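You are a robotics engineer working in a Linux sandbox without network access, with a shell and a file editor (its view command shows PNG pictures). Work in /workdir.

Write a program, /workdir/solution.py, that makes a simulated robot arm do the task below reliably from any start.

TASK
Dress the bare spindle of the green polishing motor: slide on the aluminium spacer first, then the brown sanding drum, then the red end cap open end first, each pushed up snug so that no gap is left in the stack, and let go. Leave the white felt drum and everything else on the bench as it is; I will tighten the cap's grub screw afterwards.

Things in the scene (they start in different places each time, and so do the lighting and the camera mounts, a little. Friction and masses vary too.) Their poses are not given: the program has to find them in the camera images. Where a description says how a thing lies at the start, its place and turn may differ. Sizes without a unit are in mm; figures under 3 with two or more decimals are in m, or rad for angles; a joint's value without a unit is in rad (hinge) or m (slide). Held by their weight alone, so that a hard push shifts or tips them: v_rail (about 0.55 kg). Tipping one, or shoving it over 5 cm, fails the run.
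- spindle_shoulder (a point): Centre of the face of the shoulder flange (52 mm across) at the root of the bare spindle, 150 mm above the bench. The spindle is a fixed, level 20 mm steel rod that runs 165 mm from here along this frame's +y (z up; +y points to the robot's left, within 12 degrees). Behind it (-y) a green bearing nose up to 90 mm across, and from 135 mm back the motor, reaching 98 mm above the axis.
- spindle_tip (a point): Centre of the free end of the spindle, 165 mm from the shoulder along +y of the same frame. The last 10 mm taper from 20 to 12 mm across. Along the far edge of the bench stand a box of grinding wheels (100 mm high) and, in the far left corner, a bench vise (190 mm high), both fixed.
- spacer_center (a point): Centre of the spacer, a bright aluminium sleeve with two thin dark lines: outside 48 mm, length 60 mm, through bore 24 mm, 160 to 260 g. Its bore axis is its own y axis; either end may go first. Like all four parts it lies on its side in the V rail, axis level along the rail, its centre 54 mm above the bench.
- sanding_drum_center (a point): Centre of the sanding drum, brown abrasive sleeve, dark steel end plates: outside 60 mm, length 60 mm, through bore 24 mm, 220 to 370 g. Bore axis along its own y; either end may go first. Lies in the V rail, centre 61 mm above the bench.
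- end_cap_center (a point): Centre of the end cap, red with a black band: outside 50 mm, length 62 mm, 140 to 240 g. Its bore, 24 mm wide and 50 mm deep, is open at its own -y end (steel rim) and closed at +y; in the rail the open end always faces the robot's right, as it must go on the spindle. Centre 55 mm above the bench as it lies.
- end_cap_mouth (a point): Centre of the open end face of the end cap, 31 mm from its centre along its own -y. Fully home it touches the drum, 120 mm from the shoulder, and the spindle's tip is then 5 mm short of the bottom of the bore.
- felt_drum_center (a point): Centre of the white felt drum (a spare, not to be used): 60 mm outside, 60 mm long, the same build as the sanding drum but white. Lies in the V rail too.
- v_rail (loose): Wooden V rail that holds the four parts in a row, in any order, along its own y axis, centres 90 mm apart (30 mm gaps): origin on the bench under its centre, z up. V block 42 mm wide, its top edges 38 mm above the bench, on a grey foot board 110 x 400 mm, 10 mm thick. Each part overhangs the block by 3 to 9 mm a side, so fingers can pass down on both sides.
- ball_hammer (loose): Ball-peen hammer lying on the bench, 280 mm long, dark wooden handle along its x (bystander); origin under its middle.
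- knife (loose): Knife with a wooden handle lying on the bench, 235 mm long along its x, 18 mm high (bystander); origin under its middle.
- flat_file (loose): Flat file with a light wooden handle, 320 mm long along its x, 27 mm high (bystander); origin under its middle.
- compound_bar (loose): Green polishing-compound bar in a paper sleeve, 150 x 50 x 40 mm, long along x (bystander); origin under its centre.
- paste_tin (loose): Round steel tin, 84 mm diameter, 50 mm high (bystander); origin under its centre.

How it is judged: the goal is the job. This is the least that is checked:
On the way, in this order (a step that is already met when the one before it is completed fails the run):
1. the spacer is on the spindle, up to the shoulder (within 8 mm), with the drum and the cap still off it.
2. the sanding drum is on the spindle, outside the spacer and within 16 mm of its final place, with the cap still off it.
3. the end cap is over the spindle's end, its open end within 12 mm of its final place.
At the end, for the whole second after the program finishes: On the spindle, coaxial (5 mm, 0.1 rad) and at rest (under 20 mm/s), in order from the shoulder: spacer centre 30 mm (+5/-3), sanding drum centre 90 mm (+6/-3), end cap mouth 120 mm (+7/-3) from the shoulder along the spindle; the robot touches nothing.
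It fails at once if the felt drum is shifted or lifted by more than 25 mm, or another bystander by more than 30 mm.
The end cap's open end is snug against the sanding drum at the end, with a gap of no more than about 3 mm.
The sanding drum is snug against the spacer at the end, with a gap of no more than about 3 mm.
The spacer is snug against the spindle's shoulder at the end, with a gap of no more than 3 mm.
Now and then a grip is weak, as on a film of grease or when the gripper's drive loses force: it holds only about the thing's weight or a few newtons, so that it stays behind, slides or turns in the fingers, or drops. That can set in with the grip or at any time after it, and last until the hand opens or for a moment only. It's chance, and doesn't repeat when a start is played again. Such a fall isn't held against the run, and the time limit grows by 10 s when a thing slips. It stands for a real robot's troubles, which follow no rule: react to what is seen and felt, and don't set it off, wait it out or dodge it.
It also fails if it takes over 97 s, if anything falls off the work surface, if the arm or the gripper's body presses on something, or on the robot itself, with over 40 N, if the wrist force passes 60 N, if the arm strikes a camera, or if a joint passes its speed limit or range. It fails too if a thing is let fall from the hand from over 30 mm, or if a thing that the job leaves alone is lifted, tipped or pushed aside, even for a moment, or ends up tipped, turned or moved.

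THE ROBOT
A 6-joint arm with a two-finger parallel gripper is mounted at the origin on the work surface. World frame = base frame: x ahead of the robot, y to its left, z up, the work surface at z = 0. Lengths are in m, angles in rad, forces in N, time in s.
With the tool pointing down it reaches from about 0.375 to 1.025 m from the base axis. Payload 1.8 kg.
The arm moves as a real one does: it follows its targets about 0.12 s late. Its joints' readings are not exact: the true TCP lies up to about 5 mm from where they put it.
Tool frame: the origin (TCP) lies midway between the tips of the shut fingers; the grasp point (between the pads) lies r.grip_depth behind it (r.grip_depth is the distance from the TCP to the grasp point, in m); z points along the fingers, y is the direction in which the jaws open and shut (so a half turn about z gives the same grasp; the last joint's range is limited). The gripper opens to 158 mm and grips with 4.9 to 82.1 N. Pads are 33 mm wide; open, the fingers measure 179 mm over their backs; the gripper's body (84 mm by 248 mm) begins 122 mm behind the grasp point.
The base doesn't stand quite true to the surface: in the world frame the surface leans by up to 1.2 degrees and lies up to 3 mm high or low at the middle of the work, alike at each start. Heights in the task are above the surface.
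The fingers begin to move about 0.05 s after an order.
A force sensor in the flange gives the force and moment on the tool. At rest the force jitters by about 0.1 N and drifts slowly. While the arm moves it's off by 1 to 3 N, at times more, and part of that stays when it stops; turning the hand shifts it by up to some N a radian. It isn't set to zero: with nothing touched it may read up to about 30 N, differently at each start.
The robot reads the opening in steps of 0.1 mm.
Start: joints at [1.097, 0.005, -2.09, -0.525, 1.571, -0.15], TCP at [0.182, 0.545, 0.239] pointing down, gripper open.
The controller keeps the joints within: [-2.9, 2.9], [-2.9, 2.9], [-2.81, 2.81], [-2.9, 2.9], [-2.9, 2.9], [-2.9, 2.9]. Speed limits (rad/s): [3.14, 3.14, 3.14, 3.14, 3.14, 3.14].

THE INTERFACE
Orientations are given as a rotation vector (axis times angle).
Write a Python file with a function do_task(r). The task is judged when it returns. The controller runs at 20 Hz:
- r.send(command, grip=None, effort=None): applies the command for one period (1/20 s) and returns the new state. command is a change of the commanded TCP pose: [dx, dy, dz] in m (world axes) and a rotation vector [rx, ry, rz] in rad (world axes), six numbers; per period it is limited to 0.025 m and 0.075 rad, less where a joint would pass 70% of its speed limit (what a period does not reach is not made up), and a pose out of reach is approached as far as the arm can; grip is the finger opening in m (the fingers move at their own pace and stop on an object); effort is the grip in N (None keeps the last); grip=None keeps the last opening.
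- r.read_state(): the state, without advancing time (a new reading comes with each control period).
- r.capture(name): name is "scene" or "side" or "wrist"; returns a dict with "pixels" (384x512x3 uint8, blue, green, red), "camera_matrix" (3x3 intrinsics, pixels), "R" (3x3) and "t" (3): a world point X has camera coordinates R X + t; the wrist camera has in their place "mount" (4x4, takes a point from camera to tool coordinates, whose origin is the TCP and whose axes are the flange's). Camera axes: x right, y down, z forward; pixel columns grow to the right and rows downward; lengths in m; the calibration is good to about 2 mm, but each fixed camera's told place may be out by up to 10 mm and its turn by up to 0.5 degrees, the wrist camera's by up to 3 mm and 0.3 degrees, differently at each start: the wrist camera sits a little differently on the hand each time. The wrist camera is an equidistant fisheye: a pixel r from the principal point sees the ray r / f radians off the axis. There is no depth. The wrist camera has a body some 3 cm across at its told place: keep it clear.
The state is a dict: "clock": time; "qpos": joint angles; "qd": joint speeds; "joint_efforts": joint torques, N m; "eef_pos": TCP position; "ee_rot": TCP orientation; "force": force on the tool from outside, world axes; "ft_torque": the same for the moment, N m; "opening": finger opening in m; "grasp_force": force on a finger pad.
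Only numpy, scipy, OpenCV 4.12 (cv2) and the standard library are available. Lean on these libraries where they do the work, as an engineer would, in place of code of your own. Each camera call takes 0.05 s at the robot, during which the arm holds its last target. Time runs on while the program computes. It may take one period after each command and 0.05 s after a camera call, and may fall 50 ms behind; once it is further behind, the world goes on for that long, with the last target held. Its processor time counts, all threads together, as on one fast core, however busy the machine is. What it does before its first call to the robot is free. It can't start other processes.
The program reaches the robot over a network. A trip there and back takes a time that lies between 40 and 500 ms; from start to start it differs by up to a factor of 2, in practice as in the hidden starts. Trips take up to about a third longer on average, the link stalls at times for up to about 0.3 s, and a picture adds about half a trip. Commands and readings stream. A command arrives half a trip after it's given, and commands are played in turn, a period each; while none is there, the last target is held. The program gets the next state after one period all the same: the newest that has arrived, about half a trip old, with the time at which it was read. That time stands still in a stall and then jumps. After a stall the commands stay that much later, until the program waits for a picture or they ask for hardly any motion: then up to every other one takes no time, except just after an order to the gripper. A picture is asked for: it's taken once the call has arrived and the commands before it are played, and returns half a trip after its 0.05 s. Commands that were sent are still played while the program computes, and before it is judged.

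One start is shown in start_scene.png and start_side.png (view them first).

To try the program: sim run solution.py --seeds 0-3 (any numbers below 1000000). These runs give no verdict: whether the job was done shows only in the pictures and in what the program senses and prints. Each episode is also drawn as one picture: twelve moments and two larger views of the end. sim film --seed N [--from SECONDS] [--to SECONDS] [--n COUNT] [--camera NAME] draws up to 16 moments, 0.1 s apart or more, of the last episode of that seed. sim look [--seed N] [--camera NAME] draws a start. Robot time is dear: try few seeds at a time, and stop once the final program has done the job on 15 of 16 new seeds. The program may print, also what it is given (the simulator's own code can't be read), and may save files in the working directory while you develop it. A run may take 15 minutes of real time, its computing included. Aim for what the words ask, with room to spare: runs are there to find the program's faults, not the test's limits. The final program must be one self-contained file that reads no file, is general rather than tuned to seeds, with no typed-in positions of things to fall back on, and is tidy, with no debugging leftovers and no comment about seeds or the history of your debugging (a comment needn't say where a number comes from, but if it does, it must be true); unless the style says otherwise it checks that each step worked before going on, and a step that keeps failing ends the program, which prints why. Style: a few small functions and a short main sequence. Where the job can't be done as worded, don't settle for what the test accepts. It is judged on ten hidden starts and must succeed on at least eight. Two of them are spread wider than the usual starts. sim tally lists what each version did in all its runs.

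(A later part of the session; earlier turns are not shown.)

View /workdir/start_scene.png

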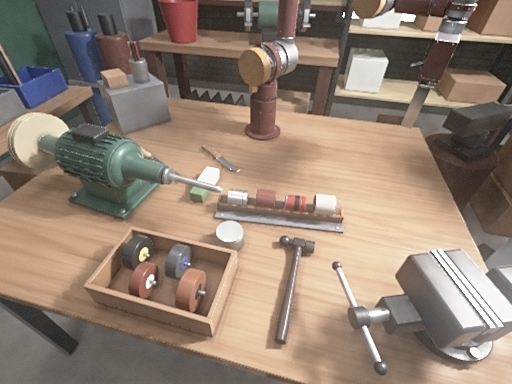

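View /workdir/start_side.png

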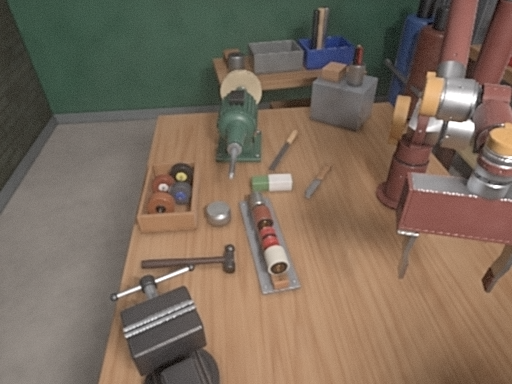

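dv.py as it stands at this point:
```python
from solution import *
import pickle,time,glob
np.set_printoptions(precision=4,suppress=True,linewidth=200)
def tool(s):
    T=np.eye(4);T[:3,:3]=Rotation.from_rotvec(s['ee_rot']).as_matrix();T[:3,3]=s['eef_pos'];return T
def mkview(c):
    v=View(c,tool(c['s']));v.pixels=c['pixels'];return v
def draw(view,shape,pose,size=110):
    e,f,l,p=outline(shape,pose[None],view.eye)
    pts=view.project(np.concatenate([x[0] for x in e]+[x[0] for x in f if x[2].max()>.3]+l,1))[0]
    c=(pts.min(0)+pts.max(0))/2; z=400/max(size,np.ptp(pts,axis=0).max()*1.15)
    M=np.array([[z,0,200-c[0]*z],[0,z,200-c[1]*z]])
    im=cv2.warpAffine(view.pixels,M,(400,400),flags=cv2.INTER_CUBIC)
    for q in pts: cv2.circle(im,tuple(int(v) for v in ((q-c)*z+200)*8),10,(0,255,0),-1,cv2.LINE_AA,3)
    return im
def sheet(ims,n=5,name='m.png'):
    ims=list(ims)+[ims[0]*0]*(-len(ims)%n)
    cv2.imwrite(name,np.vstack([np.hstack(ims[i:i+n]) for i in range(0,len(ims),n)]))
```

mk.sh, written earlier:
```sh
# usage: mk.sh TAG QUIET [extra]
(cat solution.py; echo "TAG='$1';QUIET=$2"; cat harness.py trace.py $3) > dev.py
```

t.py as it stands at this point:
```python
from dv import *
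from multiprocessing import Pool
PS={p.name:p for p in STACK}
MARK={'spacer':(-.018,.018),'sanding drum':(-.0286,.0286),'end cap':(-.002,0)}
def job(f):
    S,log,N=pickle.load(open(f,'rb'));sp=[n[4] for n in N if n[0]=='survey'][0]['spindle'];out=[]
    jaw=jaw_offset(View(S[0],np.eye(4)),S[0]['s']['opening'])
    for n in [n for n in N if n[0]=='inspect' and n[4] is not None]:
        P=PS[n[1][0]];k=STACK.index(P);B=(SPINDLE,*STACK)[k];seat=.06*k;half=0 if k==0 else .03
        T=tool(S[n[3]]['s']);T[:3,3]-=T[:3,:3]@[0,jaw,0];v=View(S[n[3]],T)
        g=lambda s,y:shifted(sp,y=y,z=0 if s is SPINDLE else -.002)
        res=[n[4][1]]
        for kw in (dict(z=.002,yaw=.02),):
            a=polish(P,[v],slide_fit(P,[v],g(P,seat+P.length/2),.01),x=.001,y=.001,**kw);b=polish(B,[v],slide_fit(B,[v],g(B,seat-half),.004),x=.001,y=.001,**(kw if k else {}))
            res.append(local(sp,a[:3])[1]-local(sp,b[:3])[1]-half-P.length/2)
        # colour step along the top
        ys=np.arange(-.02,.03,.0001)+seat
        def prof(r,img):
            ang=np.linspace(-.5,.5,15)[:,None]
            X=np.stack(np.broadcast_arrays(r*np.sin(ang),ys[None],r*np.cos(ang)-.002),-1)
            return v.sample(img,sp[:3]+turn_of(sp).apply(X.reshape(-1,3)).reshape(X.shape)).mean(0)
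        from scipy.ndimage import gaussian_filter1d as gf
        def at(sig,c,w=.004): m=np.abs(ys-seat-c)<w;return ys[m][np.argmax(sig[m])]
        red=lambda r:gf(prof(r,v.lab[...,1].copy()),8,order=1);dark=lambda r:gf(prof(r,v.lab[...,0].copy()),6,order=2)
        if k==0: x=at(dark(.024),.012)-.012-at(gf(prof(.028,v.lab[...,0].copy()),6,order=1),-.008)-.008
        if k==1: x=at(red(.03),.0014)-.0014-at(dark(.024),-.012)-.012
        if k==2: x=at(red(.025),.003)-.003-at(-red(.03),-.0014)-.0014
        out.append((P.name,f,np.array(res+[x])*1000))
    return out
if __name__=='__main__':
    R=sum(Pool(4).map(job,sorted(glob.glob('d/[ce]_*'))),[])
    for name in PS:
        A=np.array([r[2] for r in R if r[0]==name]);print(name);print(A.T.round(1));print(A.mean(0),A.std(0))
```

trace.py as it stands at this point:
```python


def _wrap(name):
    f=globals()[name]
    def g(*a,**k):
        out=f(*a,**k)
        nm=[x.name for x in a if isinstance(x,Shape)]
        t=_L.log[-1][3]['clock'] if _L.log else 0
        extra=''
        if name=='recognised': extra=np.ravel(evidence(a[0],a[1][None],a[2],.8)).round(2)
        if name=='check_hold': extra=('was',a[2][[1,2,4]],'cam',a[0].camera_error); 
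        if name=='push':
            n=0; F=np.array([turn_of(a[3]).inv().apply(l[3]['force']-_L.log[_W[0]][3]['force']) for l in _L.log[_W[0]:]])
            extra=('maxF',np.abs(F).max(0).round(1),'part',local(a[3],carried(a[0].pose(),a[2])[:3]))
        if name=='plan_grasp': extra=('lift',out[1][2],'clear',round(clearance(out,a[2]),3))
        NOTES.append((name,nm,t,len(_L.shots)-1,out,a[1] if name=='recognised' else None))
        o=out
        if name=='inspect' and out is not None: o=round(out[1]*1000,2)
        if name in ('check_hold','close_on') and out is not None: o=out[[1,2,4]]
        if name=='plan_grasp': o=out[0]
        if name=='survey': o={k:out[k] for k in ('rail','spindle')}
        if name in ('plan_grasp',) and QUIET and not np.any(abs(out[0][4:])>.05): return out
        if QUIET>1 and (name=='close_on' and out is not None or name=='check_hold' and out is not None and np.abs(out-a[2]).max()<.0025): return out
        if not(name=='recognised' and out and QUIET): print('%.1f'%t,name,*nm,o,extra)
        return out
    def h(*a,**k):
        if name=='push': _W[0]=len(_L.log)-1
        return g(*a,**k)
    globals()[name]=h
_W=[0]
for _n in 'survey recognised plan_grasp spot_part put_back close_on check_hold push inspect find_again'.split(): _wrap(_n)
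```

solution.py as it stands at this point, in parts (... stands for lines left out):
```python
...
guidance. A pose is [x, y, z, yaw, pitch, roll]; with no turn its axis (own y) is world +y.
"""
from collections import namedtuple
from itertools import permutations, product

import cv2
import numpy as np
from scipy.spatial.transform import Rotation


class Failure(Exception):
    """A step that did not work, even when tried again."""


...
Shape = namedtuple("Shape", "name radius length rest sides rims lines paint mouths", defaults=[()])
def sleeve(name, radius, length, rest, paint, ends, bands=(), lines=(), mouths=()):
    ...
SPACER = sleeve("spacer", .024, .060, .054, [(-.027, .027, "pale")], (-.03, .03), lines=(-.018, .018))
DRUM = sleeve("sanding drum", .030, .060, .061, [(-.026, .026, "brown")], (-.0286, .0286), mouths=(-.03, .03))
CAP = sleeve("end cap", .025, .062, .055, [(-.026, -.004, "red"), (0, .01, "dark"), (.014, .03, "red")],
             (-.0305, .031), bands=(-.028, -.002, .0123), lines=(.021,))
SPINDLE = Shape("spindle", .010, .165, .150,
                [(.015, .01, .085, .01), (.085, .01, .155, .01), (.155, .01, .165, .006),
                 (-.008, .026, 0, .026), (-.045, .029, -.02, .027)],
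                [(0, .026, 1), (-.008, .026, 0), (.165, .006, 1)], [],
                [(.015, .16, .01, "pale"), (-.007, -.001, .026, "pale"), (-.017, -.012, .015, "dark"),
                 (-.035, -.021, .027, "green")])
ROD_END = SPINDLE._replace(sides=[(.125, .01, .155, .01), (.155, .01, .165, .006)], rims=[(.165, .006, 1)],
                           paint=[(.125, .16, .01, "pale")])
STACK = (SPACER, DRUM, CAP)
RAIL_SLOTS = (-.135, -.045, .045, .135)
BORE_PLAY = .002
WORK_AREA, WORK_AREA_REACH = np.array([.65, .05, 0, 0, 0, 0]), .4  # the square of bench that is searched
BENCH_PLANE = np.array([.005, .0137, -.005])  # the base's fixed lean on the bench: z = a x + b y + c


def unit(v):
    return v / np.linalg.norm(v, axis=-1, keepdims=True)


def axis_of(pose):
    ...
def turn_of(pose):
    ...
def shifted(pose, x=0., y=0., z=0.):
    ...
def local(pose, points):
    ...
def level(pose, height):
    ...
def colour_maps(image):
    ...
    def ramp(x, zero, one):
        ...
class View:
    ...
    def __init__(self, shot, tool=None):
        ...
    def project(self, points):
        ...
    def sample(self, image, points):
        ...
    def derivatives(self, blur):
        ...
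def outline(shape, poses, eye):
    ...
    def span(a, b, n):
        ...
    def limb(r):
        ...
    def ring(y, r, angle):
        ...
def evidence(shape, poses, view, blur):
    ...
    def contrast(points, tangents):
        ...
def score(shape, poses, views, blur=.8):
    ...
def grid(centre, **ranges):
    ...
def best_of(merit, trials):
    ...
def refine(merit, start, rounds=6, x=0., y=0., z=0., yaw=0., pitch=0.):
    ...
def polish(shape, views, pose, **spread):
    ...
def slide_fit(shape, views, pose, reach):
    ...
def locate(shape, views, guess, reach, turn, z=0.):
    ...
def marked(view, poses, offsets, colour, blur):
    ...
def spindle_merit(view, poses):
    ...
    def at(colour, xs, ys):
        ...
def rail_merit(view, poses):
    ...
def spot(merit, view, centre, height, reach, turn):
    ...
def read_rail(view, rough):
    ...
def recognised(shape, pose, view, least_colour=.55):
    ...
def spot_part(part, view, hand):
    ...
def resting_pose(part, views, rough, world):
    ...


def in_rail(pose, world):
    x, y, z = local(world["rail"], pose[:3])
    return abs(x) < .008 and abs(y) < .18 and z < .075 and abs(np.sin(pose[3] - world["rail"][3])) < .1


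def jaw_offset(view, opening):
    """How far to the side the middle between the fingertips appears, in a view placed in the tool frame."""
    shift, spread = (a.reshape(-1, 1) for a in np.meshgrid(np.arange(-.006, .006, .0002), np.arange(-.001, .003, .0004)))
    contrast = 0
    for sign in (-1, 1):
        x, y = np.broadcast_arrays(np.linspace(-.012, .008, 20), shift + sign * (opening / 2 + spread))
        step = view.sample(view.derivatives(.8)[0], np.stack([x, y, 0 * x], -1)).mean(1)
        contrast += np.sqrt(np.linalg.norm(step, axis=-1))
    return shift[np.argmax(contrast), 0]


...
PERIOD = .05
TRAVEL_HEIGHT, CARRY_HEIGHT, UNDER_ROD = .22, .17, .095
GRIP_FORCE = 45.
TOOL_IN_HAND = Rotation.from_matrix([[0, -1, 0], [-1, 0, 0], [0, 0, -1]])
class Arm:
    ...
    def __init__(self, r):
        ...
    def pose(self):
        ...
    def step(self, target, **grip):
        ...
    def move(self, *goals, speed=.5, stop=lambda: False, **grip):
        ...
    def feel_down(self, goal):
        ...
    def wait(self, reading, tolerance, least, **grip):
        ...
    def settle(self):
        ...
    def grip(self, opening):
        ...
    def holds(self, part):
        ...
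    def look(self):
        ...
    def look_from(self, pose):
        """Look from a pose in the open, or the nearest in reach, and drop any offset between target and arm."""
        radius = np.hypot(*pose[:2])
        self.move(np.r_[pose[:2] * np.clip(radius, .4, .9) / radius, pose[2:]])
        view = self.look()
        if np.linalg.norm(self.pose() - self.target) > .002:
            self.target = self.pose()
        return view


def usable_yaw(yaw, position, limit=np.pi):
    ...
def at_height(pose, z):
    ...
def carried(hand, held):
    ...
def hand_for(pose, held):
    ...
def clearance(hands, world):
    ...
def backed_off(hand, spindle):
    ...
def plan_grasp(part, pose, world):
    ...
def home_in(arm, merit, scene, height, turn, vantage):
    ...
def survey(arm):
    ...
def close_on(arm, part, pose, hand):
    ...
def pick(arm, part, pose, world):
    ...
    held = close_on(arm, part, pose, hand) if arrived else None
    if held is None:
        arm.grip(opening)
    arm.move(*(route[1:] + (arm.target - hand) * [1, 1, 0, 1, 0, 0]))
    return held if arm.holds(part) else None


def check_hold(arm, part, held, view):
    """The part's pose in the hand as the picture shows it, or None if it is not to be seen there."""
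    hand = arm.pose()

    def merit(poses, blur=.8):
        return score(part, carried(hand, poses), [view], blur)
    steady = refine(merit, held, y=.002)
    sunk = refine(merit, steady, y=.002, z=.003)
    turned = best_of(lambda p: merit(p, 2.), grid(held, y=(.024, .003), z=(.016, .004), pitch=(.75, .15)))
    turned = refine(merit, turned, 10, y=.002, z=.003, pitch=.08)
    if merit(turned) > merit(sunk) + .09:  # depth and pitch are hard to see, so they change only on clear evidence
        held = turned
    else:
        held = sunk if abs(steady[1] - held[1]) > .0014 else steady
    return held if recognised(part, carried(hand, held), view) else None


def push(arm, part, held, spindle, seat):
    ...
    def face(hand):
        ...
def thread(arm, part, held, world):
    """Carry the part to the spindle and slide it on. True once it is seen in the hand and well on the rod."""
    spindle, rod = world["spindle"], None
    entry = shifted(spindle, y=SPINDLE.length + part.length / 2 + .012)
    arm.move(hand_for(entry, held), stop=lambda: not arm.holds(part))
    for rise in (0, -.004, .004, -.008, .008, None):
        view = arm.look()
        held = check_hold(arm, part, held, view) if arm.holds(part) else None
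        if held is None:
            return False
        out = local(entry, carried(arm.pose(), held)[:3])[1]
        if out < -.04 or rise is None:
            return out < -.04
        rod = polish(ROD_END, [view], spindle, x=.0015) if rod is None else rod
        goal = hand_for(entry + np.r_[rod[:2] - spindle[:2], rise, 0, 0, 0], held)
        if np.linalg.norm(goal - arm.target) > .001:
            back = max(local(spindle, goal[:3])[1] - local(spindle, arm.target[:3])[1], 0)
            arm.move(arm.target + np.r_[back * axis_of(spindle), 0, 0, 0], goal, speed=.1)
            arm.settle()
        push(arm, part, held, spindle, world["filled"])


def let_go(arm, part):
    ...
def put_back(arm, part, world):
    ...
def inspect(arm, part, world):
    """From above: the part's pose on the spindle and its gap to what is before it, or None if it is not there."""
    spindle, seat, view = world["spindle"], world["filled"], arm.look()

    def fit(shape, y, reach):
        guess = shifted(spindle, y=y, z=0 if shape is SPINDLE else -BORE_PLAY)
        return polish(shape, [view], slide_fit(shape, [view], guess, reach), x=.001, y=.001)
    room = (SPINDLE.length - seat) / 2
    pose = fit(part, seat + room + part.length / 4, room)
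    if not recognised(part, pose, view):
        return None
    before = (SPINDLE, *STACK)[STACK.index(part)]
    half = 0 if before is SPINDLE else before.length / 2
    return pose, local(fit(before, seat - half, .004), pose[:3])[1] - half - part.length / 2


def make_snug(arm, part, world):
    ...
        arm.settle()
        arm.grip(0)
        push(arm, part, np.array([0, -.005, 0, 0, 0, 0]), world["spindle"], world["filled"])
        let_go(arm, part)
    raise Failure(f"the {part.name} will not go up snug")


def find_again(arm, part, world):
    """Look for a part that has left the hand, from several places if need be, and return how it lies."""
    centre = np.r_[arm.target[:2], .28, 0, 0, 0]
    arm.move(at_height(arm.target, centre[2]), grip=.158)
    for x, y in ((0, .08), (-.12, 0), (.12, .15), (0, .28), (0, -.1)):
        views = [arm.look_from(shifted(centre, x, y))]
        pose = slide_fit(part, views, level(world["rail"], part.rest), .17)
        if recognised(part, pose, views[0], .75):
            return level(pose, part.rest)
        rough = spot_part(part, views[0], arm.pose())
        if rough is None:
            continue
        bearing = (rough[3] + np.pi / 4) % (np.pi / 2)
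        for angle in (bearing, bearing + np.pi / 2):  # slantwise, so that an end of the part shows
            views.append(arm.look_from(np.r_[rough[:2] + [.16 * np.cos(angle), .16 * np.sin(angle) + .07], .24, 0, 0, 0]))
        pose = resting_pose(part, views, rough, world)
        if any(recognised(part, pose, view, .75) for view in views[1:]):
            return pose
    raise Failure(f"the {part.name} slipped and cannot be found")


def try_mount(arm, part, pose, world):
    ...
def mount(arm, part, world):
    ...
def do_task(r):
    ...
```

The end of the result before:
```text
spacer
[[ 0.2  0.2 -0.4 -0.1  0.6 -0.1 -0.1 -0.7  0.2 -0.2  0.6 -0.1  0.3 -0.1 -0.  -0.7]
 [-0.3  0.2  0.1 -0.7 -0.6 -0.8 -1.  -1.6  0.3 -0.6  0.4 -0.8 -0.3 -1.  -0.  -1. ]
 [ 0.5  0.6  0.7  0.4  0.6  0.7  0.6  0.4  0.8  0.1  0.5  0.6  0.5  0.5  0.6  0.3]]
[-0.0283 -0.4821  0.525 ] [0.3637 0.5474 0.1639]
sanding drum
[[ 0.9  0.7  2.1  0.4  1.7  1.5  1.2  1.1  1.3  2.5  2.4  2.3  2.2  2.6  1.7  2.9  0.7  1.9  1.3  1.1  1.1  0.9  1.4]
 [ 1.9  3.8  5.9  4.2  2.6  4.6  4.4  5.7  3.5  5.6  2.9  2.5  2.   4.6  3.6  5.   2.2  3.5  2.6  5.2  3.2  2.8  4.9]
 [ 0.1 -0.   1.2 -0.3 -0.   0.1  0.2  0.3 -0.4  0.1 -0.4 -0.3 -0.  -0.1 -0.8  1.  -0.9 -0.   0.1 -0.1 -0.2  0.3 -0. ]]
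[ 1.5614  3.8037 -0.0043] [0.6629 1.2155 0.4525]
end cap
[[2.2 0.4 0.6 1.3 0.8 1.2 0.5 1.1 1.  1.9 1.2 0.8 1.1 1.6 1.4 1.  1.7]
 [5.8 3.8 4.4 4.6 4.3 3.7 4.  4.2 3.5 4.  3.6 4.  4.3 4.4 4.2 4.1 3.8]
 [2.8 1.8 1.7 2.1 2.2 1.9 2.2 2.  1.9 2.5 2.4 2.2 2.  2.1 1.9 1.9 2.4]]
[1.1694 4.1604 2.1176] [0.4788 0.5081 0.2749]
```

```bash
cd /workdir; python3 - <<'E'
s=open('solution.py').read()
def rep(a,b,c=1):
    global s
    assert s.count(a)>=1,a
    s=s.replace(a,b)
def between(a,b,new):
    global s
    i=s.index(a);j=s.index(b,i);s=s[:i]+new+s[j:]
rep("from scipy.spatial","from scipy.ndimage import gaussian_filter1d\nfrom scipy.spatial")
rep("RAIL_SLOTS = (",'''# The marks seen on either side of each part's joint when it is closed:
# (distance from the joint, radius, Lab channel, 1 for a step or 2 for a dark line, sign).
JOINT_MARKS = {SPACER.name: ((-.0085, .028, 0, 1, 1), (.012, .024, 0, 2, 1)),
               DRUM.name: ((-.012, .024, 0, 2, 1), (.0014, .030, 1, 1, 1)),
               CAP.name: ((-.0014, .030, 1, 1, -1), (.0048, .025, 1, 1, 1))}
RAIL_SLOTS = (''')
rep("def jaw_offset(",'''def joint_gap(view, part, joint):
    """Width of a small gap in front of a part on the spindle, from the marks on both sides of it."""
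    offsets, angles, found = np.arange(-.0045, .0045, .0001), np.linspace(-.5, .5, 15)[:, None], []
    for y, r, channel, order, sign in JOINT_MARKS[part.name]:
        strip = np.stack(np.broadcast_arrays(r * np.sin(angles), y + offsets, r * np.cos(angles) - BORE_PLAY), -1)
        profile = view.sample(view.lab, joint[:3] + strip @ turn_of(joint).as_matrix().T).mean(0)[:, channel]
        found.append(offsets[np.argmax(sign * gaussian_filter1d(profile, 7, order=order, mode="nearest"))])
    return found[1] - found[0]


def jaw_offset(''')
between("    spindle, seat, view = world","def find_again",'''    joint, view = shifted(world["spindle"], y=world["filled"]), arm.look()
    reach = (SPINDLE.length - world["filled"]) / 2
    pose = slide_fit(part, [view], shifted(joint, y=reach + part.length / 4, z=-BORE_PLAY), reach)
    pose = polish(part, [view], pose, x=.001, y=.001)
    if not recognised(part, pose, view):
        return None
    gap = local(joint, pose[:3])[1] - part.length / 2
    return pose, gap if gap > .0045 else joint_gap(view, part, joint)


def make_snug(arm, part, world):
    """Push the part home again until the picture shows no gap. False if it is not on the spindle."""
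    found = inspect(arm, part, world)
    for _ in range(3):
        if found is None or found[1] < GAP_AIM:
            break
        hand = shifted(found[0], y=.005)
        arm.move(at_height(hand, TRAVEL_HEIGHT), hand, speed=.25)
        arm.settle()
        arm.grip(0)
        push(arm, part, np.array([0, -.005, 0, 0, 0, 0]), world["spindle"], world["filled"])
        let_go(arm, part)
        found = inspect(arm, part, world)
    if found is not None and found[1] > GAP_LIMIT:
        raise Failure(f"the {part.name} will not go up snug: a gap of {found[1] * 1000:.1f} mm is left")
    return found is not None


''')
rep("BORE_PLAY = .002\n","BORE_PLAY = .002\nGAP_AIM, GAP_LIMIT = .0015, .003\n")
open('solution.py','w').write(s)
E
cat > t.py <<'E'
from dv import *
PS={p.name:p for p in STACK};ims=[]
for f in sorted(glob.glob('d/[ce]_*')):
    S,log,N=pickle.load(open(f,'rb'));sp=[n[4] for n in N if n[0]=='survey'][0]['spindle']
    jaw=jaw_offset(View(S[0],np.eye(4)),S[0]['s']['opening'])
    def view(i):
        T=tool(S[i]['s']);T[:3,3]-=T[:3,:3]@[0,jaw,0];v=View(S[i],T);v.pixels=S[i]['pixels'];return v
    g=[round(joint_gap(view(n[3]),PS[n[1][0]],shifted(sp,y=.06*STACK.index(PS[n[1][0]])))*1000,1) for n in N if n[0]=='inspect' and n[4] is not None]
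    last=[n for n in N if n[0]=='inspect'][-1]
    keep=JOINT_MARKS[CAP.name];JOINT_MARKS[CAP.name]=(keep[0],(.062,.024,1,1,-1));far=joint_gap(view(last[3]),CAP,shifted(sp,y=.12));JOINT_MARKS[CAP.name]=keep
    rods=[]
    for n in N:
        if n[0]=='close_on':
            v=view(n[3]+1);rod=polish(ROD_END,[v],sp,x=.0015);rods.append(round(local(sp,rod[:3])[0]*1000,1))
            if abs(rods[-1])>1.2: ims.append(draw(v,ROD_END,rod))
    print(f,'jaw',round(jaw*1000,1),'gaps',g,'far end',round(far*1000,1),'rod',rods)
sheet(ims[:10])
E
OMP_NUM_THREADS=1 python3 t.py| sed 's/np.float64//g'
```

View /workdir/m.png

```text
d/c_1243.pkl jaw -0.0 gaps [(0.0), (0.0), (1.0), (-0.1)] far end 1.7 rod [(-0.1), (0.1), (0.1)]
d/c_2089.pkl jaw -2.0 gaps [(0.1), (-0.1), (-0.1)] far end 1.1 rod [(0.4), (0.5), (0.5)]
d/c_2926.pkl jaw -0.0 gaps [(0.2), (1.1), (-0.4), (0.4)] far end 2.0 rod [(-0.1), (-0.3), (-0.3)]
d/c_3339.pkl jaw -0.0 gaps [(-0.2), (-0.1), (0.3)] far end 2.0 rod [(0.3), (0.4), (-0.5)]
d/c_507.pkl jaw -3.4 gaps [(0.1), (0.1), (0.1)] far end 2.8 rod [(-0.2), (-0.2), (-0.1)]
d/c_6718.pkl jaw -0.8 gaps [(0.2), (0.1), (0.4)] far end 2.7 rod [(-0.6), (-0.2), (0.0)]
d/c_947.pkl jaw -0.6 gaps [(0.1), (0.3), (0.1)] far end 2.2 rod [(-0.1), (0.3), (-0.1)]
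d/c_981.pkl jaw -0.8 gaps [(-0.1), (-0.5), (0.1)] far end 2.8 rod [(0.7), (0.6), (0.7)]
d/e_1455.pkl jaw -5.0 gaps [(0.3), (0.1), (-0.5), (-0.4), (0.0)] far end 4.0 rod [(-1.2), (-1.3)]
d/e_1561.pkl jaw 1.6 gaps [(-0.4), (-0.2), (-0.8), (0.6), (0.6)] far end 2.8 rod [(0.6), (0.5), (0.4)]
d/e_2619.pkl jaw 0.8 gaps [(0.0), (0.9), (-1.0), (0.4)] far end 2.7 rod [(-0.2), (-0.0), (-0.8)]
d/e_3154.pkl jaw -1.4 gaps [(0.1), (0.1), (0.1), (0.2)] far end 3.1 rod [(-0.1), (-0.4), (-0.1)]
d/e_3248.pkl jaw -1.2 gaps [(0.0), (-0.2), (0.3)] far end 2.8 rod [(0.9), (0.3), (0.5)]
d/e_3281.pkl jaw 2.0 gaps [(0.0), (-0.2), (0.1)] far end 1.4 rod [(-0.4), (-0.4), (-0.5)]
d/e_4107.pkl jaw 1.2 gaps [(0.1), (0.3), (0.2)] far end 1.2 rod [(0.5), (0.5), (0.3)]
d/e_4981.pkl jaw -1.6 gaps [(-0.2), (0.0), (0.6)] far end 0.9 rod [(-0.3), (-0.1), (-0.2)]
```

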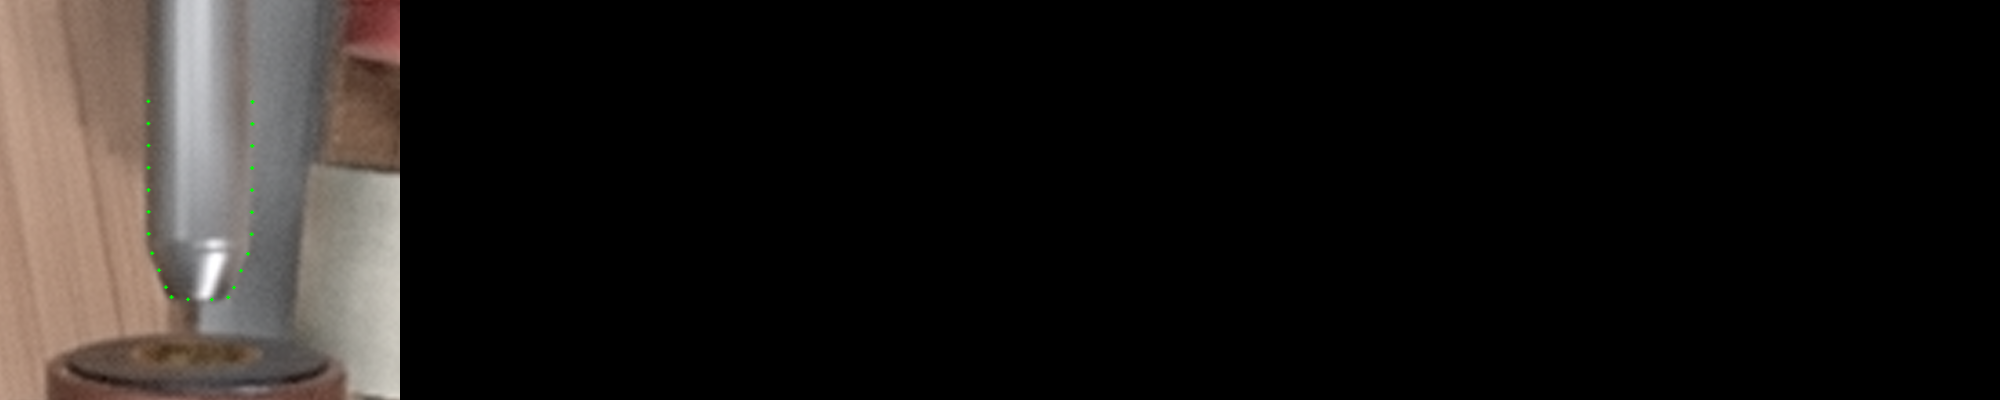

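```bash
cd /workdir; sed -i 's/np.arange(-.006, .006, .0002)/np.arange(-.007, .007, .0002)/' solution.py; cat > t.py <<'E'
from dv import *
PS={p.name:p for p in STACK};ims=[];G=[]
for f in sorted(glob.glob('d/[ce]_*')):
    S,log,N=pickle.load(open(f,'rb'));sp=[n[4] for n in N if n[0]=='survey'][0]['spindle']
    jaw=jaw_offset(View(S[0],np.eye(4)),S[0]['s']['opening'])
    def view(i):
        T=tool(S[i]['s']);T[:3,3]-=T[:3,:3]@[0,jaw,0];v=View(S[i],T);v.pixels=S[i]['pixels'];return v
    ins=[n for n in N if n[0]=='inspect' and n[1]==['end cap']]
    if ins: G.append([joint_gap(view(ins[0][3]+d),CAP,shifted(sp,y=.12))*1000 for d in (-1,0)])
print(np.array(G).T.round(1))
S,log,N=pickle.load(open('d/e_1561.pkl','rb'));sp=[n[4] for n in N if n[0]=='survey'][0]['spindle'];R=turn_of(sp).inv()
t1=[n[2] for n in N if n[0]=='push'][0];t0=[n[2] for n in N if n[0]=='check_hold'][0]
L=[l for l in log if t0<=l[3]['clock']<=t1]
for c,g,e,s in L[::2]: print(round(s['clock'],2),(R.apply(c-L[0][0])*1000).round(1),(local(sp,s['eef_pos']+[0,0,.0115+.0065])*1000).round(1),R.apply(s['force']-L[0][3]['force']).round(1))
E
OMP_NUM_THREADS=1 python3 t.py
```

```text
[[ 2.1 -0.7 -0.8 -0.1 -0.7 -0.5 -0.3 -0.9 -1.1 -0.9 -0.9 -0.3 -0.5 -0.2 -0.1]
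 [ 1.  -0.1  0.4  0.3  0.1  0.4  0.1  0.1  0.6  0.4  0.2  0.3  0.1  0.2  0.6]]
13.4 [0. 0. 0.] [  0.1 206.7   3.6] [0. 0. 0.]
13.82 [-0. -7. -0.] [  0.2 206.9   3.8] [ 0.6  0.5 -0.6]
13.93 [ -0.  -11.5  -0. ] [  0.3 206.7   3.8] [ 0.2  0.6 -1.1]
14.03 [ -0.  -13.5  -0. ] [  1.2 203.2   4. ] [ 1.5  1.4 -0.2]
14.12 [ -0.  -15.5  -0. ] [  2.5 196.9   4.3] [ 1.3 -1.2 -0.9]
14.22 [ -0.  -17.5  -0. ] [  2.  195.3   3.6] [0.4 0.5 0.6]
14.32 [ -0.  -19.5  -0. ] [  0.5 192.4   2. ] [ 0.7 -0.2 -0.8]
14.43 [ -0.  -21.5  -0. ] [  0.2 190.4   2.4] [ 0.4 -0.4 -0.2]
14.53 [ -0.  -23.5  -0. ] [  0.4 188.1   3.2] [ 0.8 -0.3 -0.4]
14.62 [ -0.  -25.5  -0. ] [  0.5 186.1   3.5] [ 0.6 -0.7 -0.8]
14.72 [ -0.  -27.5  -0. ] [  0.3 184.    3.6] [ 0.2 -0.3 -0.5]
14.82 [ -0. -32.  -0.] [  0.3 182.    3.7] [ 0.   0.  -0.6]
14.93 [ -0. -39.  -0.] [  0.3 180.    3.7] [ 0.1  0.2 -0.5]
15.03 [ -0. -46.  -0.] [  0.2 176.7   3.7] [-0.6  0.7 -0.7]
15.12 [ -0. -53.  -0.] [  0.2 169.3   3.7] [ 1.2 -0.6 -0.7]
15.22 [ -0. -60.  -0.] [  0.2 162.4   3.7] [-0.1 -0.1 -0.1]
15.32 [ -0. -67.  -0.] [  0.2 155.2   3.7] [ 0.5  0.4 -0.9]
15.43 [ -0. -74.  -0.] [  0.2 148.2   3.7] [ 0.8  0.3 -1. ]
15.53 [ -0. -81.  -0.] [  0.2 141.2   3.7] [ 0.3  0.7 -0.6]
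15.62 [ -0. -88.  -0.] [  0.2 134.3   3.7] [-0.1  0.4 -0.8]
15.72 [ -0. -95.  -0.] [  0.2 127.3   3.7] [ 0.6 -0.5 -0.5]
15.82 [  -0. -102.   -0.] [  0.2 120.4   3.7] [ 0.6  0.2 -0.3]
15.93 [  -0. -109.   -0.] [  0.2 113.4   3.7] [ 1.1 -0.  -0.6]
16.02 [  -0. -116.   -0.] [  0.2 106.4   3.7] [ 0.5 -0.3  0.4]
16.12 [  -0. -123.   -0.] [ 0.2 99.4  3.7] [ 0.5  0.6 -0.3]
16.23 [  -0. -130.   -0.] [ 0.2 92.4  3.7] [ 0.8 -0.1 -0.8]
16.32 [  -0. -137.   -0.] [ 0.2 85.5  3.7] [ 0.7  0.9 -1.3]
16.43 [  -0. -144.   -0.] [ 0.  78.7  3.7] [ 1.9  0.5 -3. ]
16.52 [   0.  -151.    -0.1] [-0.2 72.   3.5] [ 2.4  0.4 -5. ]
16.62 [   0.1 -158.    -0.3] [-0.3 65.5  3.5] [ 5.7  1.3 -8. ]
16.73 [   0.4 -165.    -0.8] [-0.3 59.6  3.5] [  9.8   2.1 -10.9]
16.82 [   0.9 -171.9   -1.3] [-0.3 54.   3.5] [ 14.1   3.1 -15. ]
16.93 [   1.4 -173.7   -1.8] [-0.3 47.   3.4] [ 10.9   3.  -11.6]
17.02 [   1.9 -175.6   -2.2] [-0.3 38.9  3.4] [ 5.5  0.8 -5.1]
17.12 [   2.  -177.6   -2.3] [-0.3 34.6  3.3] [ 0.  -0.4 -0.3]
17.23 [   2.  -179.6   -2.3] [ 0.5 32.3  2.6] [0.3 0.2 0.2]
17.32 [   2.  -181.6   -2.3] [ 1.3 30.8  1.8] [0.5 1.2 0.7]
17.43 [   2.  -183.6   -2.3] [ 1.9 30.9  1.4] [0.6 4.8 0.7]
17.52 [   2.  -184.6   -2.3] [ 2.3 31.   1. ] [-0.6  7.8  1.3]
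17.62 [   2.  -184.6   -2.3] [ 2.5 31.1  0.8] [-1.2 10.8  1.9]
17.73 [   2.  -184.    -2.3] [ 2.5 31.1  0.8] [-2.5 12.6  2.9]
```

```bash
cd /workdir; sed -i 's/(.0048, .025, 1, 1, 1)/(.0043, .025, 1, 1, 1)/' solution.py; cat > t.py <<'E'
from dv import *
for f in sorted(glob.glob('d/[ce]_*')):
    S,log,N=pickle.load(open(f,'rb'));sp=[n[4] for n in N if n[0]=='survey'][0]['spindle'];R=turn_of(sp).inv();row=[]
    for k,n in enumerate(N):
        if n[0]!='close_on': continue
        held=n[4];t0=[m[2] for m in N[k:] if m[0]=='check_hold'][0];t1=[m[2] for m in N[k:] if m[0]=='push'][0]
        L=[l[3] for l in log if t0<=l[3]['clock']<=t1]
        P=np.array([local(sp,s['eef_pos']+[0,0,.0115+held[2]]) for s in L])*1000;F=R.apply(np.array([s['force'] for s in L])-L[0]['force'])
        m=(P[:,1]<190)&(P[:,1]>P[-1,1]+6);e=np.abs(F[m,2]).argmax()
        row.append('x%5.1f z0%5.1f z%5.1f F%5.1f%6.1f@%3.0f'%(np.median(P[m,0]),P[0,2],np.median(P[m,2]),F[m,0][e],F[m,2][e],P[m,1][e]))
    print(f[2:8],' | '.join(row))
E
OMP_NUM_THREADS=1 python3 t.py
```

```text
Traceback (most recent call last):
  File "/workdir/t.py", line 9, in <module>
    m=(P[:,1]<190)&(P[:,1]>P[-1,1]+6);e=np.abs(F[m,2]).argmax()
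                                        ~~~~~~~~~~~~~~~~~~~~~^^
ValueError: attempt to get argmax of an empty sequence
```

```bash
cd /workdir; sed -i 's/;e=np.abs/\n        if not m.any(): continue\n        e=np.abs/' t.py; OMP_NUM_THREADS=1 python3 t.py
```

```text
c_1243 x -0.1 z0 -1.5 z -0.3 F  0.8   1.3@143 | x -0.2 z0 -0.5 z -0.3 F -0.2   1.1@160
c_2089 x  0.1 z0  1.4 z  1.0 F -0.1  -1.1@113 | x  0.1 z0 -0.1 z  1.1 F  0.9   1.7@143 | x  0.6 z0  0.7 z -3.0 F  0.8   6.5@159
c_2926 x  0.2 z0  0.8 z  1.3 F -0.2  -1.5@184 | x -0.3 z0  1.2 z  4.5 F  2.7  -7.3@122 | x  0.0 z0  1.1 z  1.1 F  0.7   1.2@179
c_3339 x -0.1 z0 -1.6 z  0.2 F  0.2  -1.3@188 | x -0.3 z0 -0.0 z -0.3 F -0.8   1.2@177 | x -0.1 z0 -1.0 z -0.0 F  0.3   0.9@186
c_507. x  0.5 z0  1.2 z  1.5 F -0.2   1.3@ 91 | x  0.4 z0  0.7 z  1.6 F -0.0   1.1@165 | x  0.5 z0  1.2 z  1.7 F  1.2   1.3@163
c_6718 x  0.0 z0  0.6 z  3.5 F  7.0  -9.6@ 92 | x  0.4 z0 -0.7 z  0.6 F  0.8   1.2@108 | x  0.0 z0  0.8 z  0.1 F -0.7   1.1@182
c_947. x -0.3 z0  1.4 z  0.9 F  6.2  -6.0@105 | x  0.2 z0  0.9 z -1.5 F -0.9   0.9@174 | x -0.1 z0  0.1 z -2.6 F -1.1   1.8@187
c_981. x  0.1 z0  0.3 z  0.1 F -0.6  -1.2@186 | x  0.2 z0 -0.4 z  0.0 F -0.5   1.4@179 | x  0.2 z0 -0.3 z -0.5 F -0.7  -1.4@169
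e_1455 x -1.2 z0 -0.1 z  0.2 F  1.1  -1.3@140 | x -1.4 z0  0.1 z  0.2 F -1.0   1.4@168
e_1561 x  0.2 z0  1.4 z  1.5 F 14.1 -15.0@ 54 | x  0.2 z0  1.6 z  1.5 F  0.1  -0.9@149 | x -0.2 z0  1.5 z  1.0 F  0.0  -1.0@159
e_2619 x  0.3 z0  1.5 z  1.5 F  0.8  -2.1@ 39 | x  0.3 z0  1.0 z  1.5 F  0.1   2.2@132 | x  0.2 z0  1.5 z  1.5 F -0.1  -1.6@173
e_3154 x  0.1 z0  0.0 z  0.1 F -0.6   1.4@177 | x  0.2 z0  0.3 z  0.2 F -1.2   1.1@178 | x -0.2 z0 -0.2 z  0.3 F  0.7   1.2@184
e_3248 x  0.5 z0  0.0 z  0.3 F  0.7   1.0@183 | x  0.9 z0 -1.2 z  0.9 F  0.2   1.7@111 | x  0.4 z0  0.2 z  0.3 F -1.0  -1.1@177
e_3281 x  0.0 z0  0.0 z -0.2 F -0.3  -1.2@134 | x  0.1 z0  0.1 z -0.1 F  0.2   1.3@156 | x -0.1 z0 -0.1 z -0.2 F -0.1  -1.2@190
e_4107 x  0.2 z0 -1.1 z  0.1 F  0.1   1.4@ 98 | x  0.2 z0 -1.3 z  0.1 F  1.7  -1.1@190 | x  0.2 z0  0.3 z  0.1 F -0.6  -0.6@167
e_4981 x -0.0 z0 -0.4 z  0.0 F -0.4   1.0@169 | x  0.1 z0 -0.3 z  0.0 F -1.2  -1.1@144 | x -0.2 z0 -1.2 z -0.2 F  0.0  -0.7@186
```

```bash
cd /workdir; python3 - <<'E'
s=open('solution.py').read()
a='''        if np.linalg.norm(self.pose() - self.target) > .002:
            self.target = self.pose()
'''
assert a in s
s=s.replace(a,'''        offset = self.pose() - self.target
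        self.target = self.target + offset * (1 if np.linalg.norm(offset) > .005 else .5)  # a small one is partly friction
''')
open('solution.py','w').write(s)
t=open('trace.py').read()
t=t.replace("if not(name=='recognised' and out and QUIET)","if not(name=='recognised' and (out or len(a)>3) and QUIET)")
open('trace.py','w').write(t)
E
(echo "PLANS={6721:{2:(32,8,.006)},2342:{1:(28,8,.006)},2385:{1:(19,8,.006)},1513:{2:(1,14,.006),4:(30,8,.006)},2089:{1:(85,30,.02),4:(45,8,.006)},947:{2:(40,8,.006)}}"; cat inject.py) > inj.py; sh mk.sh b 2 inj.py; sim run dev.py --seeds 10-13,19,20| sed 's/array//g; s/np.float64//g'
```

```text
seed 10: ran (64.62 s, 3.95 s of it while the program computed)
  peaks (forces smoothed over 0.04 s; joint_speed as a share of its limit): {'wrist_N': 13.41, 'joint_speed': 0.38}
  printed:
    plan {2: (32, 8, 0.006)}
    7.7 survey {'rail': ([ 0.4413,  0.2316,  0.0004, -0.1917,  0.0144,  0.    ]), 'spindle': ([ 0.6081, -0.1533,  0.1459, -0.0232,  0.0138,  0.    ])} 
    18.1 push spacer None ('maxF', ([ 4. , 12.1,  4.1]), 'part', ([0.0008, 0.0298, 0.0002]))
    20.9 inspect spacer 0.2 
    spacer is on and snug at 21.1 s
    INJECT at 26.1
    The sanding drum did not go on at try 1.
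    28.9 spot_part sanding drum [ 0.6136  0.071   0.0197 -1.5982  0.0137  0.    ] 
    32.0 find_again sanding drum [ 0.6126  0.0704  0.029  -0.0295  0.0138  0.    ] 
    47.9 push sanding drum None ('maxF', ([ 4.6, 11.6,  6. ]), 'part', ([-0.0007,  0.0899, -0.0022]))
    50.7 inspect sanding drum -0.4 
    sanding drum is on and snug at 50.8 s
    60.1 push end cap None ('maxF', ([ 2.2, 11.1,  3.5]), 'part', ([-0.0005,  0.1526, -0.0023]))
    63.1 inspect end cap 0.5 
    end cap is on and snug at 63.2 s
    log 6721
seed 11: ran (35.73 s, 5.98 s of it while the program computed)
  peaks (forces smoothed over 0.04 s; joint_speed as a share of its limit): {'wrist_N': 5.2, 'joint_speed': 0.4}
  printed:
    plan {1: (28, 8, 0.006)}
    7.7 survey {'rail': ([ 0.3973,  0.1618, -0.0008,  0.2595,  0.012 ,  0.    ]), 'spindle': ([ 0.6381, -0.1384,  0.1463,  0.0707,  0.0133,  0.    ])} 
    INJECT at 12.9
    The spacer did not go on at try 1.
    16.0 spot_part spacer [0.681  0.0975 0.0174 0.005  0.0137 0.    ] 
    22.1 spot_part spacer None 
    24.9 spot_part spacer None 
    26.8 spot_part spacer None 
    29.0 spot_part spacer [ 0.6816  0.1041  0.0105 -0.0135  0.0137  0.    ] 
    Stopped: the spacer slipped and cannot be found
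    log 2342
seed 12: ran (62.63 s, 8.48 s of it while the program computed)
  peaks (forces smoothed over 0.04 s; joint_speed as a share of its limit): {'wrist_N': 15.55, 'joint_speed': 0.54}
  printed:
    plan {1: (19, 8, 0.006)}
    7.4 survey {'rail': ([0.4057, 0.2655, 0.0007, 0.4061, 0.0106, 0.    ]), 'spindle': ([ 0.6489, -0.1357,  0.1464,  0.0968,  0.0132,  0.    ])} 
    INJECT at 13.3
    The spacer did not go on at try 1.
    16.6 spot_part spacer [0.4307 0.222  0.066  0.4477 0.0137 0.    ] 
    20.5 find_again spacer [0.4303 0.2219 0.0542 0.4768 0.0099 0.    ] 
    23.7 recognised spacer False [0.4  0.09 1.  ]
    23.7 close_on spacer None 
    The spacer did not go on at try 2.
    27.6 spot_part spacer None 
    29.8 spot_part spacer None 
    32.3 spot_part spacer [0.4254 0.2201 0.0475 0.4606 0.0137 0.    ] 
    36.1 find_again spacer [0.4347 0.2241 0.0642 0.5142 0.0095 0.    ] 
    The spacer did not go on at try 3.
    45.9 spot_part spacer None 
    48.1 spot_part spacer None 
    50.6 spot_part spacer None 
    52.9 spot_part spacer None 
    55.4 spot_part spacer [0.4466 0.2149 0.0157 0.2288 0.0137 0.    ] 
    Stopped: the spacer slipped and cannot be found
    log 2385
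seed 13: ran (82.68 s, 5.14 s of it while the program computed)
  peaks (forces smoothed over 0.04 s; joint_speed as a share of its limit): {'wrist_N': 22.07, 'joint_speed': 0.47}
  printed:
    plan {2: (1, 14, 0.006), 4: (30, 8, 0.006)}
    7.3 survey {'rail': ([ 0.3875,  0.2008, -0.0003,  0.3738,  0.0109,  0.    ]), 'spindle': ([ 0.5898, -0.1109,  0.1464,  0.0197,  0.0136,  0.    ])} 
    17.4 push spacer None ('maxF', ([ 2.3, 12.7,  2. ]), 'part', ([ 0.0009,  0.0314, -0.0007]))
    20.0 inspect spacer 0.1 
    spacer is on and snug at 20.2 s
    INJECT at 24.6
    The sanding drum did not go on at try 1.
    27.8 find_again sanding drum [0.4332 0.0845 0.0593 0.3738 0.0109 0.    ] 
    37.0 push sanding drum None ('maxF', ([ 1.3, 12.1,  2.8]), 'part', ([-0.0001,  0.0912, -0.0004]))
    39.9 inspect sanding drum 0.0 
    sanding drum is on and snug at 40.0 s
    INJECT at 45.4
    The end cap did not go on at try 1.
    48.7 spot_part end cap [ 0.7379  0.0708 -0.0035  0.035   0.0137  0.    ] 
    52.8 find_again end cap [0.7282 0.0714 0.0246 0.0434 0.0135 0.    ] 
    52.8 plan_grasp end cap [0.7282 0.0714 0.0235 0.0434 0.0135 0.12  ] ('lift', (0.17), 'clear', (0.013))
    The end cap did not go on at try 2.
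    60.1 spot_part end cap [ 0.725   0.0687 -0.004   0.0256  0.0137  0.    ] 
    63.8 find_again end cap [0.7275 0.071  0.0246 0.0446 0.0135 0.    ] 
    63.8 plan_grasp end cap [0.7275 0.071  0.0235 0.0446 0.0135 0.12  ] ('lift', (0.17), 'clear', (0.012))
    The end cap did not go on at try 3.
    71.8 spot_part end cap [ 0.7245  0.0693 -0.0054  0.0211  0.0137  0.    ] 
    75.4 find_again end cap [0.7274 0.0714 0.0246 0.0397 0.0135 0.    ] 
    75.4 plan_grasp end cap [0.7274 0.0714 0.0235 0.0397 0.0135 0.12  ] ('lift', (0.17), 'clear', (0.012))
    The end cap did not go on at try 4.
    Stopped: the end cap could not be put on the spindle
    log 1513
seed 19: ran (72.17 s, 2.46 s of it while the program computed)
  peaks (forces smoothed over 0.04 s; joint_speed as a share of its limit): {'wrist_N': 19.67, 'joint_speed': 0.5}
  printed:
    plan {1: (85, 30, 0.02), 4: (45, 8, 0.006)}
    7.9 survey {'rail': ([0.4092, 0.2797, 0.0009, 0.4573, 0.0101, 0.    ]), 'spindle': ([ 0.6179, -0.1631,  0.1459,  0.0537,  0.0134,  0.    ])} 
    INJECT at 16.3
    16.5 push spacer None ('maxF', ([1.5, 2. , 2. ]), 'part', ([0.001 , 0.1298, 0.0014]))
    24.9 put_back spacer None 
    The spacer did not go on at try 1.
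    26.6 find_again spacer [0.4042 0.2897 0.055  0.4573 0.0101 0.    ] 
    37.1 push spacer None ('maxF', ([ 5.1, 14. ,  7.6]), 'part', ([ 0.0011,  0.0303, -0.0005]))
    39.8 inspect spacer 0.0 
    spacer is on and snug at 40.0 s
    49.7 push sanding drum None ('maxF', ([ 1.2, 12. ,  2.1]), 'part', ([ 0.0008,  0.0906, -0.0005]))
    53.2 inspect sanding drum 5.61 
    56.3 push sanding drum None ('maxF', ([ 8.7, 14. , 10.2]), 'part', ([ 0.0008,  0.0904, -0.0014]))
    58.5 inspect sanding drum -0.5 
    sanding drum is on and snug at 58.7 s
    68.0 push end cap None ('maxF', ([ 1.3, 12.5,  2.2]), 'part', ([ 0.0006,  0.1527, -0.0001]))
    70.6 inspect end cap 0.4 
    end cap is on and snug at 70.8 s
    log 2089
seed 20: ran (64.96 s, 3.27 s of it while the program computed)
  peaks (forces smoothed over 0.04 s; joint_speed as a share of its limit): {'wrist_N': 12.24, 'joint_speed': 0.36}
  printed:
    plan {2: (40, 8, 0.006)}
    7.5 survey {'rail': ([0.38  , 0.3179, 0.0013, 0.234 , 0.0122, 0.    ]), 'spindle': ([ 0.602 , -0.1359,  0.1461,  0.0093,  0.0137,  0.    ])} 
    18.7 push spacer None ('maxF', ([ 2. , 11. ,  2.6]), 'part', ([ 0.0011,  0.0296, -0.0001]))
    21.1 inspect spacer 0.1 
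    spacer is on and snug at 21.3 s
    INJECT at 27.4
    The sanding drum did not go on at try 1.
    30.1 spot_part sanding drum [ 0.6079  0.0846  0.0148 -1.5695  0.0137  0.    ] 
    33.1 find_again sanding drum [ 0.6071  0.0843  0.0292 -0.0096  0.0137  0.    ] 
    33.1 plan_grasp sanding drum [ 0.6071  0.0843  0.0232 -0.0096 -0.2363  0.    ] ('lift', (0.17), 'clear', (0.013))
    48.8 push sanding drum None ('maxF', ([ 2.6, 11.5,  3.2]), 'part', ([-0.0003,  0.0907, -0.0023]))
    51.6 inspect sanding drum -0.1 
    sanding drum is on and snug at 51.7 s
    60.4 push end cap None ('maxF', ([ 1.4, 11.1,  2.3]), 'part', ([-0.0005,  0.1516, -0.0022]))
    63.4 inspect end cap 0.7 
    end cap is on and snug at 63.5 s
    log 947
seed 10 drawn, picture: /workdir/pics/film_41_10.png
seed 11 drawn, picture: /workdir/pics/film_41_11.png
seed 12 drawn, picture: /workdir/pics/film_41_12.png
seed 13 drawn, picture: /workdir/pics/film_41_13.png
seed 19 drawn, picture: /workdir/pics/film_41_19.png
seed 20 drawn, picture: /workdir/pics/film_41_20.png
6 run
```

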